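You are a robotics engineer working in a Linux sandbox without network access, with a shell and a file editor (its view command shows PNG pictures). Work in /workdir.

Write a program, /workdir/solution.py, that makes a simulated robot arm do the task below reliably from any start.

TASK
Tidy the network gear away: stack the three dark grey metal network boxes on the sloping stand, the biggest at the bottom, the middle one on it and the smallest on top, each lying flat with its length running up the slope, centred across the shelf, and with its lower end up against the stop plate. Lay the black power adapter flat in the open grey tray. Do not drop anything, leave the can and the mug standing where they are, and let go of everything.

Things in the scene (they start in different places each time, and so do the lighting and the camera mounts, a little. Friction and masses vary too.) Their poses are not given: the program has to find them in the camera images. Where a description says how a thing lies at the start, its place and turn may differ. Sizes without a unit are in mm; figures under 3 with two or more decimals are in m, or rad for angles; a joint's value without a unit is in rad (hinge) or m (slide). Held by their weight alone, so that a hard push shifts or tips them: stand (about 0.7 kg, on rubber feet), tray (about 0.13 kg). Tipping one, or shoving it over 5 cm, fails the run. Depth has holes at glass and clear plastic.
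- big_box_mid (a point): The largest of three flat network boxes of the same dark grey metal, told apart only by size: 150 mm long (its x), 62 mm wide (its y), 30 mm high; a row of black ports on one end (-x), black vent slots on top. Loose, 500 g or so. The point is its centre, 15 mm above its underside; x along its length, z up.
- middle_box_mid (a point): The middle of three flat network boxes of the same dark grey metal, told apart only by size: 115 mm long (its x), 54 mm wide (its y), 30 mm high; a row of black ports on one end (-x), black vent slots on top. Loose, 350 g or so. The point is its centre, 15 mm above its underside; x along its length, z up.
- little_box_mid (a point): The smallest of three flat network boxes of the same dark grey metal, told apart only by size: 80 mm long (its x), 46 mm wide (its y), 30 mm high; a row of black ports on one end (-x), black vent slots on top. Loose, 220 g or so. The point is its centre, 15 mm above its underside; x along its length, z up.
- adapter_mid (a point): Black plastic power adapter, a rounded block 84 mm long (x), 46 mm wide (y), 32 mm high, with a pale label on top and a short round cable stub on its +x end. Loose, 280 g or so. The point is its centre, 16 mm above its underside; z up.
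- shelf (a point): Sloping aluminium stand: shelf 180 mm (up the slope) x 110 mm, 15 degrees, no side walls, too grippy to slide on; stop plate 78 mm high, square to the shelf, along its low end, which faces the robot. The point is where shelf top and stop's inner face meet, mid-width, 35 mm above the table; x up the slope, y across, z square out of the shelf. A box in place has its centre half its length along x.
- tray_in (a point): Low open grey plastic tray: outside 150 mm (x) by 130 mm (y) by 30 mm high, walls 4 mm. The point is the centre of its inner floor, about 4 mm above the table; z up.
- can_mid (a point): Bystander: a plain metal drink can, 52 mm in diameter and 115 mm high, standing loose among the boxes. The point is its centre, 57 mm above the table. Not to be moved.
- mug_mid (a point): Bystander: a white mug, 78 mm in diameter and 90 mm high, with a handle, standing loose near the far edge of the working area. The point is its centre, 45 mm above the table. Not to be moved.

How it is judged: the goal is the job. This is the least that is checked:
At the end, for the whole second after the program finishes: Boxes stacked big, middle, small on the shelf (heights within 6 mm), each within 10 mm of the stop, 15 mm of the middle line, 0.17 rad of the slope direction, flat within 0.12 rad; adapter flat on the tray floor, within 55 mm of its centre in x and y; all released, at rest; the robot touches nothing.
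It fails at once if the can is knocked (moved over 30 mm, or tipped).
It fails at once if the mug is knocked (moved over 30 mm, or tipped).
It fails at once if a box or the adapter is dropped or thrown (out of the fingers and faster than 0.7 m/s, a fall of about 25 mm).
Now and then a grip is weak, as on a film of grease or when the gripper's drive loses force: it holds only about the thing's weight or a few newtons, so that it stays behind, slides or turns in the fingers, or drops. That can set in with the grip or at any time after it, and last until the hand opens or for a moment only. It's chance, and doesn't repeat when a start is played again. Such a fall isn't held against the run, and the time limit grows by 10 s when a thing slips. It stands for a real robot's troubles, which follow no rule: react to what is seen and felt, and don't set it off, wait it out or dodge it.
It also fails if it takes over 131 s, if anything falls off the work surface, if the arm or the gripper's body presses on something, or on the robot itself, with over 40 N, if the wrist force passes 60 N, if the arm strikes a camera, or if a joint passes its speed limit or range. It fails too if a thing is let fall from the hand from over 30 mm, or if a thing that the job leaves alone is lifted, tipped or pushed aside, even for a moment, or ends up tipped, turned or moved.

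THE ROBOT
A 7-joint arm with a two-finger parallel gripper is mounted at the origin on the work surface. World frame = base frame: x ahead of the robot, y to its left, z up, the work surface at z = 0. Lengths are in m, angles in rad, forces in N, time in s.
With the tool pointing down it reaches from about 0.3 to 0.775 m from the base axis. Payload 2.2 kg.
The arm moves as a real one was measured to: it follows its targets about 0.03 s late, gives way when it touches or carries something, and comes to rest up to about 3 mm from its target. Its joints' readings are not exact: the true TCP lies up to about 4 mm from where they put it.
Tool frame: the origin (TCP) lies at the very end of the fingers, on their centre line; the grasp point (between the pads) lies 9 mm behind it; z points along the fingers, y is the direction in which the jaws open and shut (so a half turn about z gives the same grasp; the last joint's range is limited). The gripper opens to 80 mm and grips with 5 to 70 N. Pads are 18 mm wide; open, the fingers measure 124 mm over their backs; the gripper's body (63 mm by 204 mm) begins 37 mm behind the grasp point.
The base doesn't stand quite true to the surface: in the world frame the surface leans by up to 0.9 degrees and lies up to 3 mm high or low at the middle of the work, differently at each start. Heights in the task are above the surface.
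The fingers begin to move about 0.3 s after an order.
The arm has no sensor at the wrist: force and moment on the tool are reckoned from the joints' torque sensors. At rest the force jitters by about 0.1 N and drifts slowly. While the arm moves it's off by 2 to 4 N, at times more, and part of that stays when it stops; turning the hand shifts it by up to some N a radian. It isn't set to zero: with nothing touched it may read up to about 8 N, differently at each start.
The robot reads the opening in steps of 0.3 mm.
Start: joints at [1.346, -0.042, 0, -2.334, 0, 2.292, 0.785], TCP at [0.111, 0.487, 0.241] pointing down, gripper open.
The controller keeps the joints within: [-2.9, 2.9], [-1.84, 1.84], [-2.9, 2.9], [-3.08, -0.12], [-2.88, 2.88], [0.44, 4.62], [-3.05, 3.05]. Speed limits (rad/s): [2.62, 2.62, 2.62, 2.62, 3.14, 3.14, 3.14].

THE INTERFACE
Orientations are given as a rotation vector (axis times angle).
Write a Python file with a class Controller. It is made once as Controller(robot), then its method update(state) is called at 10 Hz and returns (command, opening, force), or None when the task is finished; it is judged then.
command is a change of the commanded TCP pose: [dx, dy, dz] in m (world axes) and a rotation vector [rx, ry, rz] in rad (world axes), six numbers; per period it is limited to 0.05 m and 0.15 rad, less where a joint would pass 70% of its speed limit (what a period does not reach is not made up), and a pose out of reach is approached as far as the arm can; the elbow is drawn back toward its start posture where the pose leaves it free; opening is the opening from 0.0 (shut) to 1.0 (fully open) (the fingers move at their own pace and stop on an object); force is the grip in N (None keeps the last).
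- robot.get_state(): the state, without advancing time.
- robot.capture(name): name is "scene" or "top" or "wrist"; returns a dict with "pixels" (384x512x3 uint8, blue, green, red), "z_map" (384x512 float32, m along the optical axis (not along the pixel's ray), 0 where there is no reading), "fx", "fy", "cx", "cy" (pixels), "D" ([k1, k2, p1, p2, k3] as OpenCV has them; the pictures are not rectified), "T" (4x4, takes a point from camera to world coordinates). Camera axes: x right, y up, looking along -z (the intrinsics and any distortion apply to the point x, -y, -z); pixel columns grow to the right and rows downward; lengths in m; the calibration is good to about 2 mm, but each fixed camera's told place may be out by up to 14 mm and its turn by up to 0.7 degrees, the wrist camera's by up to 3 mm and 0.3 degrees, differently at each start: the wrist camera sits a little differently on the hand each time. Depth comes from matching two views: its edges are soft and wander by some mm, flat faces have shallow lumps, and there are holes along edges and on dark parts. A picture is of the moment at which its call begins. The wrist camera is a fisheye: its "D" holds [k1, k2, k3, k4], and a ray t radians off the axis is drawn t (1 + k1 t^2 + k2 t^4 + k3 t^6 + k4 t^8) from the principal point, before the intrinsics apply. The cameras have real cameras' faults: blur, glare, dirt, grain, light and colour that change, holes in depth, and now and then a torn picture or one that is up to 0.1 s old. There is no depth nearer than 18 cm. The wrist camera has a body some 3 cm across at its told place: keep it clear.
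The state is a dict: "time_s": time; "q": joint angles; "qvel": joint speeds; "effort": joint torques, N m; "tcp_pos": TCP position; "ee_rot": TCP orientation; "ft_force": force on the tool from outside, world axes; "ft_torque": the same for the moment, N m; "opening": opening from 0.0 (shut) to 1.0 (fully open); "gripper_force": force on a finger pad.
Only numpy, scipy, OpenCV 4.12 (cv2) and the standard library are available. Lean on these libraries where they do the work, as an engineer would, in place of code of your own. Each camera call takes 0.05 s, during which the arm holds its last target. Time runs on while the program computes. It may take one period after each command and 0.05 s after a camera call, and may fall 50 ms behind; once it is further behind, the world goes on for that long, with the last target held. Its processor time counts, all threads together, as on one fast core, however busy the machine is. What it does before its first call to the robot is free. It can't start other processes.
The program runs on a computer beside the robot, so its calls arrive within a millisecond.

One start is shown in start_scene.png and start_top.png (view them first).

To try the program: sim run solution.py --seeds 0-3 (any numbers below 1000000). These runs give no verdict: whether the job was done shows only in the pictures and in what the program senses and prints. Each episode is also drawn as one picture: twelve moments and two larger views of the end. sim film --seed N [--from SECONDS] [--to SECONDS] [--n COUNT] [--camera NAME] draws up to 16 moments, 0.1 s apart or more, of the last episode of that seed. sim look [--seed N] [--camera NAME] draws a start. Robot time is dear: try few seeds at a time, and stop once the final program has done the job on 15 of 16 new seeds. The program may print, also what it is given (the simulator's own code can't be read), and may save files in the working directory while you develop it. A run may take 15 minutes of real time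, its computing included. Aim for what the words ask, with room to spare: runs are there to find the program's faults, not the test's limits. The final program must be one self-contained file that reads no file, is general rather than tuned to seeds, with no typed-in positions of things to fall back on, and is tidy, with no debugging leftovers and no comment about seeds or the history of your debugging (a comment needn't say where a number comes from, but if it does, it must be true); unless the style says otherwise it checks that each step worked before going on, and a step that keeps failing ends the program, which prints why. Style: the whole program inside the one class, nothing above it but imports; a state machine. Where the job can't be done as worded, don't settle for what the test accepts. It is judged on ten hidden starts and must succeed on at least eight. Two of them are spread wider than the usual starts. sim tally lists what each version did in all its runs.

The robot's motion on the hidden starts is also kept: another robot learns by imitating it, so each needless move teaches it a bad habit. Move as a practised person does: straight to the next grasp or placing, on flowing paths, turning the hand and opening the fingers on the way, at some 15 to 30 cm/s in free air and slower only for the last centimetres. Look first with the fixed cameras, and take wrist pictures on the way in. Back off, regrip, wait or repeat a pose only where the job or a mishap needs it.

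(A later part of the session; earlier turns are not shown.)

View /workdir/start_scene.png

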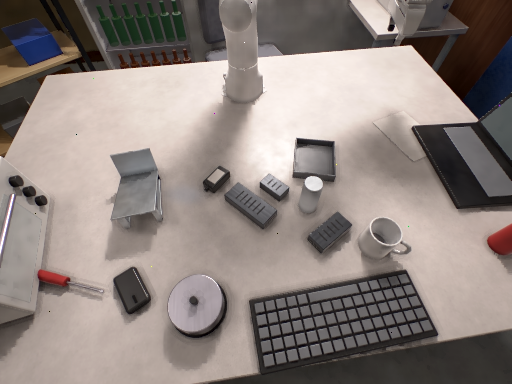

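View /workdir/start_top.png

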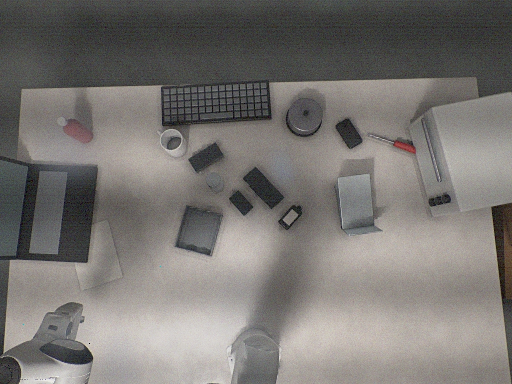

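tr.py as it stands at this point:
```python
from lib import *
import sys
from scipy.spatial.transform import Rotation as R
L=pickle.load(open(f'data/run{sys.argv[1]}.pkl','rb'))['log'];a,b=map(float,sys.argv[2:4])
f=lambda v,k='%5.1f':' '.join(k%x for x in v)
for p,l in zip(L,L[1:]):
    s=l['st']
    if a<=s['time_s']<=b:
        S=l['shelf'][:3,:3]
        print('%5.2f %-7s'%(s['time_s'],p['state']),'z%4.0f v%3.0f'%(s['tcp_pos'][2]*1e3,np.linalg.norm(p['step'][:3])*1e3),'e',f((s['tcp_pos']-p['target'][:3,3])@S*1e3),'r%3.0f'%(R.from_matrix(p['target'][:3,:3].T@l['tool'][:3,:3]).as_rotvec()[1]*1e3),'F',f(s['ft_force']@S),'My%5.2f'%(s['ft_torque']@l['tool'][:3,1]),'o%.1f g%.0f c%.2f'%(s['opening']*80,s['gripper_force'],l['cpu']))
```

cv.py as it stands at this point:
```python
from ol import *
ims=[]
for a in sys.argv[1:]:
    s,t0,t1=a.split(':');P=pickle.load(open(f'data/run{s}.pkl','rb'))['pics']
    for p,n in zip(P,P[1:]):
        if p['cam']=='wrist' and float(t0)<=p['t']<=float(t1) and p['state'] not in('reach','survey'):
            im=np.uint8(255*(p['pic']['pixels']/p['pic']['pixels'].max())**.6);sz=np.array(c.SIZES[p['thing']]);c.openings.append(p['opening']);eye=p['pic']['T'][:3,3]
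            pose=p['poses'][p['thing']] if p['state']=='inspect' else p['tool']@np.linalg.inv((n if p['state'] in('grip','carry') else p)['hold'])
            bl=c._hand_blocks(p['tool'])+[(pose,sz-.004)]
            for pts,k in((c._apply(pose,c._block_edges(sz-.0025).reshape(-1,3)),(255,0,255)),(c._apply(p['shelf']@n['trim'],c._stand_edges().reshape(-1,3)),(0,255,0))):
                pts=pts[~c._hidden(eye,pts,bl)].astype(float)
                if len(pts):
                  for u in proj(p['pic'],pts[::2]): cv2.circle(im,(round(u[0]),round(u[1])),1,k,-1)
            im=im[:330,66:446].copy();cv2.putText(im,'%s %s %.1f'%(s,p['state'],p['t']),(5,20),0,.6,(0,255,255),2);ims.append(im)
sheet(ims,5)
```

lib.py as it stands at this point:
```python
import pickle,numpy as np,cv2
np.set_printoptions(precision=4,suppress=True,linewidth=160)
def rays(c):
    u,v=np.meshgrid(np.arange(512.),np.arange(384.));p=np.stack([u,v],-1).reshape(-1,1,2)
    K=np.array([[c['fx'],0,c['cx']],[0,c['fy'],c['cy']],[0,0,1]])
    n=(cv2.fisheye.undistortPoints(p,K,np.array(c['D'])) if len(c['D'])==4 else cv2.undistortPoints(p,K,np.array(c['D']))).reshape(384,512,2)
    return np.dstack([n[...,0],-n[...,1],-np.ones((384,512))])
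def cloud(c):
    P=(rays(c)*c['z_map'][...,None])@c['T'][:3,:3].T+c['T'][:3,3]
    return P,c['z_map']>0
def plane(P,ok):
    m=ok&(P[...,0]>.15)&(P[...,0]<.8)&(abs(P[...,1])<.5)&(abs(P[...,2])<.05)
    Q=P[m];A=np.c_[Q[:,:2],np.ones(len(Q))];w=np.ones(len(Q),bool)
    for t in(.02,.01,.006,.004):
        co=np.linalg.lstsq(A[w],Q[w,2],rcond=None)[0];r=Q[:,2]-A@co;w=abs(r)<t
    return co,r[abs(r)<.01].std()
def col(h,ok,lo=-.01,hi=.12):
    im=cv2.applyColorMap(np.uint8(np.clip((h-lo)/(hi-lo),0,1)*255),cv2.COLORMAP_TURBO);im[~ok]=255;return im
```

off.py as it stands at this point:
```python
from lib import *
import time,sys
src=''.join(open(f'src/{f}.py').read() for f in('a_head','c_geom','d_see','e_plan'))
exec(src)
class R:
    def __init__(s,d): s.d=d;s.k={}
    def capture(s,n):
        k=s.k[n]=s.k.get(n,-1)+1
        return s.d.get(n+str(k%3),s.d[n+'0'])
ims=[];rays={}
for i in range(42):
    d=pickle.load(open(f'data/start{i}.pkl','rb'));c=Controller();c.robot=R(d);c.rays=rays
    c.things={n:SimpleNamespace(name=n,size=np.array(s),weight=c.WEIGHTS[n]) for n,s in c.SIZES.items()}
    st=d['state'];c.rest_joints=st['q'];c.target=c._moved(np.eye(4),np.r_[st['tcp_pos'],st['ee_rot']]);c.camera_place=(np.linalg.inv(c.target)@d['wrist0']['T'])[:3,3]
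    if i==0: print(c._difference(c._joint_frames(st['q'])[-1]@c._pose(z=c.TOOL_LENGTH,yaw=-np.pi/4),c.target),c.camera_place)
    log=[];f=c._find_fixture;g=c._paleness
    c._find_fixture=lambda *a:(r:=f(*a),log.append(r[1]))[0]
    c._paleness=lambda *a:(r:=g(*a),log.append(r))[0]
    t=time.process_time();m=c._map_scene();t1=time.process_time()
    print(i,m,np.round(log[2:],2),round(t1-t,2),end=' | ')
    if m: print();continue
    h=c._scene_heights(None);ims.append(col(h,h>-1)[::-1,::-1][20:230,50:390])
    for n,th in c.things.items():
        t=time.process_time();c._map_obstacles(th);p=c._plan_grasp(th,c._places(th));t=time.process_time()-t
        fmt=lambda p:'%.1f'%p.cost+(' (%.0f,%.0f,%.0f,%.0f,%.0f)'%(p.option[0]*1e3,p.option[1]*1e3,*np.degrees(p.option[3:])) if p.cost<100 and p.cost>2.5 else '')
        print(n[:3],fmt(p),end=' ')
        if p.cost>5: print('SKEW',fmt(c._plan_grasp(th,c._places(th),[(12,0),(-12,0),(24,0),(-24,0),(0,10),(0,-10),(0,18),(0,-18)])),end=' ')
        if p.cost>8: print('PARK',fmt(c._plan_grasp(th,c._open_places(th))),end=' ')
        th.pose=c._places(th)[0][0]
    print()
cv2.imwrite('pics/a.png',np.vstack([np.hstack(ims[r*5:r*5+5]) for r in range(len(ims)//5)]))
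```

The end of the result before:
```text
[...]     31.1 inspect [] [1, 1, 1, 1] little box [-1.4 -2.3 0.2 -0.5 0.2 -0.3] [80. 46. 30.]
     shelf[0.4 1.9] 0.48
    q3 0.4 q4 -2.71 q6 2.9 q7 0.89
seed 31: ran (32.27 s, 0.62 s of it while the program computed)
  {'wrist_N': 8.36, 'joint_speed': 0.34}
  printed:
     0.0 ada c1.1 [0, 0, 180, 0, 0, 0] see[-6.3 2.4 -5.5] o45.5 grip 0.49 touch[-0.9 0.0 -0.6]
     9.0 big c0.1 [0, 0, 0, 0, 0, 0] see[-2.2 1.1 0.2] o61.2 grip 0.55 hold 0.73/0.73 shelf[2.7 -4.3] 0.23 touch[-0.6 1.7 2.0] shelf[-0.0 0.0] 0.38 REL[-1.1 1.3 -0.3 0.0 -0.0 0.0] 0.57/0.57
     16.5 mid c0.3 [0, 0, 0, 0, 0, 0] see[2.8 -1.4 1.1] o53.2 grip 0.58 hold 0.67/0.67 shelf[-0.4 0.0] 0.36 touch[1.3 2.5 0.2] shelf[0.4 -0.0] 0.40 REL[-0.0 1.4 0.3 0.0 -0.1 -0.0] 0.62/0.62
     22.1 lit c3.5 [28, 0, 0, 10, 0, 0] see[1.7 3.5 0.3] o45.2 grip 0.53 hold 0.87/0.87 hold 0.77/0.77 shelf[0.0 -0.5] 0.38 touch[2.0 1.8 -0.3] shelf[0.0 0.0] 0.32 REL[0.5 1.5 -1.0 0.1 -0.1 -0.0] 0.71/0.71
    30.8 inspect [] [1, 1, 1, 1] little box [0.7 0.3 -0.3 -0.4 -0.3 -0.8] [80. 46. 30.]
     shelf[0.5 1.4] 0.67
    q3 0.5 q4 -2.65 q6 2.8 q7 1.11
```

```bash
cd /workdir; python3 tr.py 26 30.5 31.7; echo; python3 tr.py 22 30.6 32.3; python3 cv.py 22:26:34 26:13:16.2 27:24:29
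cat > mc.py <<'E'
from lib import *
import time,sys
exec(open('solution.py').read())
class R:
    def __init__(s,d): s.d=d;s.k={}
    def capture(s,n):
        k=s.k[n]=s.k.get(n,-1)+1
        return s.d.get(n+str(k%3),s.d[n+'0'])
rays={};rng=np.random.default_rng(int(sys.argv[1]));costs=[];gaps=[];cpu=[]
def gap(c,t):
    d=cv2.distanceTransform(np.uint8(c._scene_heights(t)<.015),cv2.DIST_L2,5)*3
    return d[c._footprint(t.pose,[((0,0,0),t.size)],0)].min()
for i in range(int(sys.argv[1]),42,4):
    d=pickle.load(open(f'data/start{i}.pkl','rb'));c=Controller(R(d));c.rays=rays;c._sense(d['state']);assert c._survey()=='choose',i
    gaps.append(int(min(gap(c,t) for t in c.things.values())));home=c.target;P0={n:t.pose for n,t in c.things.items()}
    for rep in range(8):
        for n,t in c.things.items(): t.placed=False;t.pose=P0[n]
        if rep:
          for t in c.things.values():
            while 1:
                t.pose=c.table@c._pose(rng.uniform(.35,.71),rng.uniform(-.24,.24),t.size[2]/2,rng.uniform(0,6.3))
                if gap(c,t)>22: break
        c.target=home;o=[]
        for k in range(4):
            t0=time.process_time();r=c._choose();cpu.append(time.process_time()-t0);o.append(c.plan.cost)
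            if r!='reach' or c.plan.parking: print(i,rep,c.thing.name,r,c.plan.cost,(np.linalg.inv(c.shelf)@c.thing.pose)[:2,3]);break
            c.thing.placed=True;c.thing.pose=c.plan.place;c.target=c.plan.place@c.plan.hold
        for t in c.things.values(): t.tries=0
        costs.append(max(o))
print('gaps',gaps,'n',len(costs),np.percentile(costs,[50,80,90,95]),'cpu',np.percentile(cpu,[50,90,100]))
E
export OMP_NUM_THREADS=1 OPENBLAS_NUM_THREADS=1 OPENCV_FOR_THREADS_NUM=1; for k in 0 1 2 3; do python3 mc.py $k > mc$k.txt 2>&1 & done; wait; cat mc?.txt | grep -v stopping
```

View /workdir/pics/a.png

```text
30.63 carry   z 143 v 12 e  -1.1  -0.6   2.7 r -6 F   0.4  -3.7  -1.9 My-0.45 o45.2 g70 c0.00
30.73 carry   z 133 v 10 e  -0.3  -1.8   2.1 r -4 F   0.4  -2.3  -2.1 My-0.42 o45.2 g70 c0.00
30.83 carry   z 124 v  7 e  -1.9  -0.3  -0.3 r -5 F   0.1  -1.7  -2.7 My-0.59 o45.2 g70 c0.00
30.93 carry   z 119 v  5 e  -1.3   0.2  -0.4 r -3 F   0.2  -2.3  -2.8 My-0.38 o45.2 g70 c0.00
31.03 carry   z 116 v  3 e  -0.6  -0.4   0.2 r -3 F  -0.5  -2.6  -3.0 My-0.21 o45.2 g70 c0.00
31.13 carry   z 115 v  1 e  -0.2  -0.3   0.3 r -1 F  -0.3  -3.8   1.5 My-0.47 o45.2 g70 c0.00
31.23 abut    z 115 v  2 e   1.5  -0.1   0.3 r -1 F   1.4  -4.3   0.8 My-0.12 o45.2 g70 c0.00
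31.33 abut    z 115 v  2 e   3.2  -0.1   0.4 r  0 F   3.3  -5.0   1.3 My 0.30 o45.2 g70 c0.00
31.43 release z 115 v  0 e   3.2  -0.2   0.4 r  2 F   3.9  -4.4   0.6 My 0.48 o45.2 g70 c0.00
31.53 release z 115 v  0 e   3.2  -0.2   0.4 r  2 F   3.8  -4.5   0.7 My 0.45 o45.2 g70 c0.00
31.63 release z 115 v  0 e   3.2  -0.2   0.4 r  2 F   3.8  -4.4   0.6 My 0.45 o45.2 g70 c0.00

30.68 carry   z 151 v 14 e  -2.1   0.9   4.3 r -6 F  -1.8  -1.6  -6.1 My-1.51 o45.5 g70 c0.03
30.82 carry   z 137 v 12 e  -1.6   1.2   2.7 r-12 F  -2.7  -2.3  -5.9 My-1.61 o45.5 g70 c0.00
30.93 carry   z 129 v 11 e  -1.9   3.1   5.0 r-13 F  -1.6  -0.6  -7.2 My-1.73 o45.5 g70 c0.00
31.02 carry   z 118 v  8 e  -3.3   1.9   1.7 r-15 F  -1.5  -1.4  -8.1 My-1.72 o45.5 g70 c0.00
31.12 carry   z 110 v  5 e  -2.4   0.2  -1.0 r -8 F  -1.1  -2.7  -8.6 My-1.75 o45.5 g70 c0.00
31.23 carry   z 111 v  2 e  -0.5  -0.7   1.3 r  1 F  -1.5  -4.0  -8.6 My-1.92 o45.5 g70 c0.00
31.32 carry   z 110 v  1 e  -0.2   0.3   1.7 r  1 F  -2.4  -3.7  -4.0 My-1.93 o45.5 g70 c0.00
31.43 abut    z 110 v  2 e   1.3   0.4   1.6 r  1 F  -0.9  -2.9  -1.7 My-1.57 o45.5 g70 c0.00
31.52 abut    z 110 v  2 e   2.3   0.1   1.6 r  3 F  -0.5  -3.0  -0.9 My-1.51 o45.5 g70 c0.00
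31.62 abut    z 110 v  1 e   1.9  -0.1   1.6 r  3 F   0.2  -2.3  -1.0 My-1.45 o45.5 g70 c0.00
31.73 release z 110 v  0 e   1.5  -0.1   1.6 r  3 F   0.9  -3.2  -2.7 My-1.37 o45.5 g70 c0.00
31.82 release z 110 v  0 e   1.4  -0.1   1.6 r  3 F   1.0  -3.5  -2.7 My-1.36 o45.5 g70 c0.00
31.93 release z 110 v  0 e   1.4  -0.1   1.6 r  3 F   1.0  -3.6  -2.9 My-1.33 o45.5 g70 c0.00
32.02 release z 108 v  0 e   0.2   0.7   0.8 r  1 F  -1.8  -3.2  -6.1 My-1.68 o51.4 g0 c0.04
32.17 withdraw z 109 v  3 e  -0.7   0.8  -2.2 r  0 F  -2.9  -2.9  -7.7 My-1.93 o57.6 g0 c0.00
32.27 withdraw z 115 v  9 e   0.2  -0.2  -5.7 r  2 F  -2.5  -3.5  -9.0 My-2.04 o57.9 g0 c0.00
36 7 middle box done 100.0 [ 0.0417 -0.1106]
gaps [40, 33, 33, 47, 35, 33, 53, 36, 32, 31, 28] n 88 [ 2.7561  6.7042  9.2201 11.6919] cpu [0.1195 0.1595 0.3794]
gaps [42, 34, 31, 37, 31, 45, 32, 42, 33, 34, 27] n 88 [ 2.6353  5.6729  7.7778 10.1271] cpu [0.1086 0.1424 0.3308]
gaps [35, 40, 35, 36, 35, 46, 17, 32, 32, 32] n 80 [ 3.8391  6.8141  8.4908 10.0275] cpu [0.109  0.1535 0.4004]
gaps [18, 37, 29, 30, 41, 32, 30, 32, 31, 25] n 80 [3.8378 6.4512 7.4175 7.922 ] cpu [0.1153 0.1497 0.3987]
```

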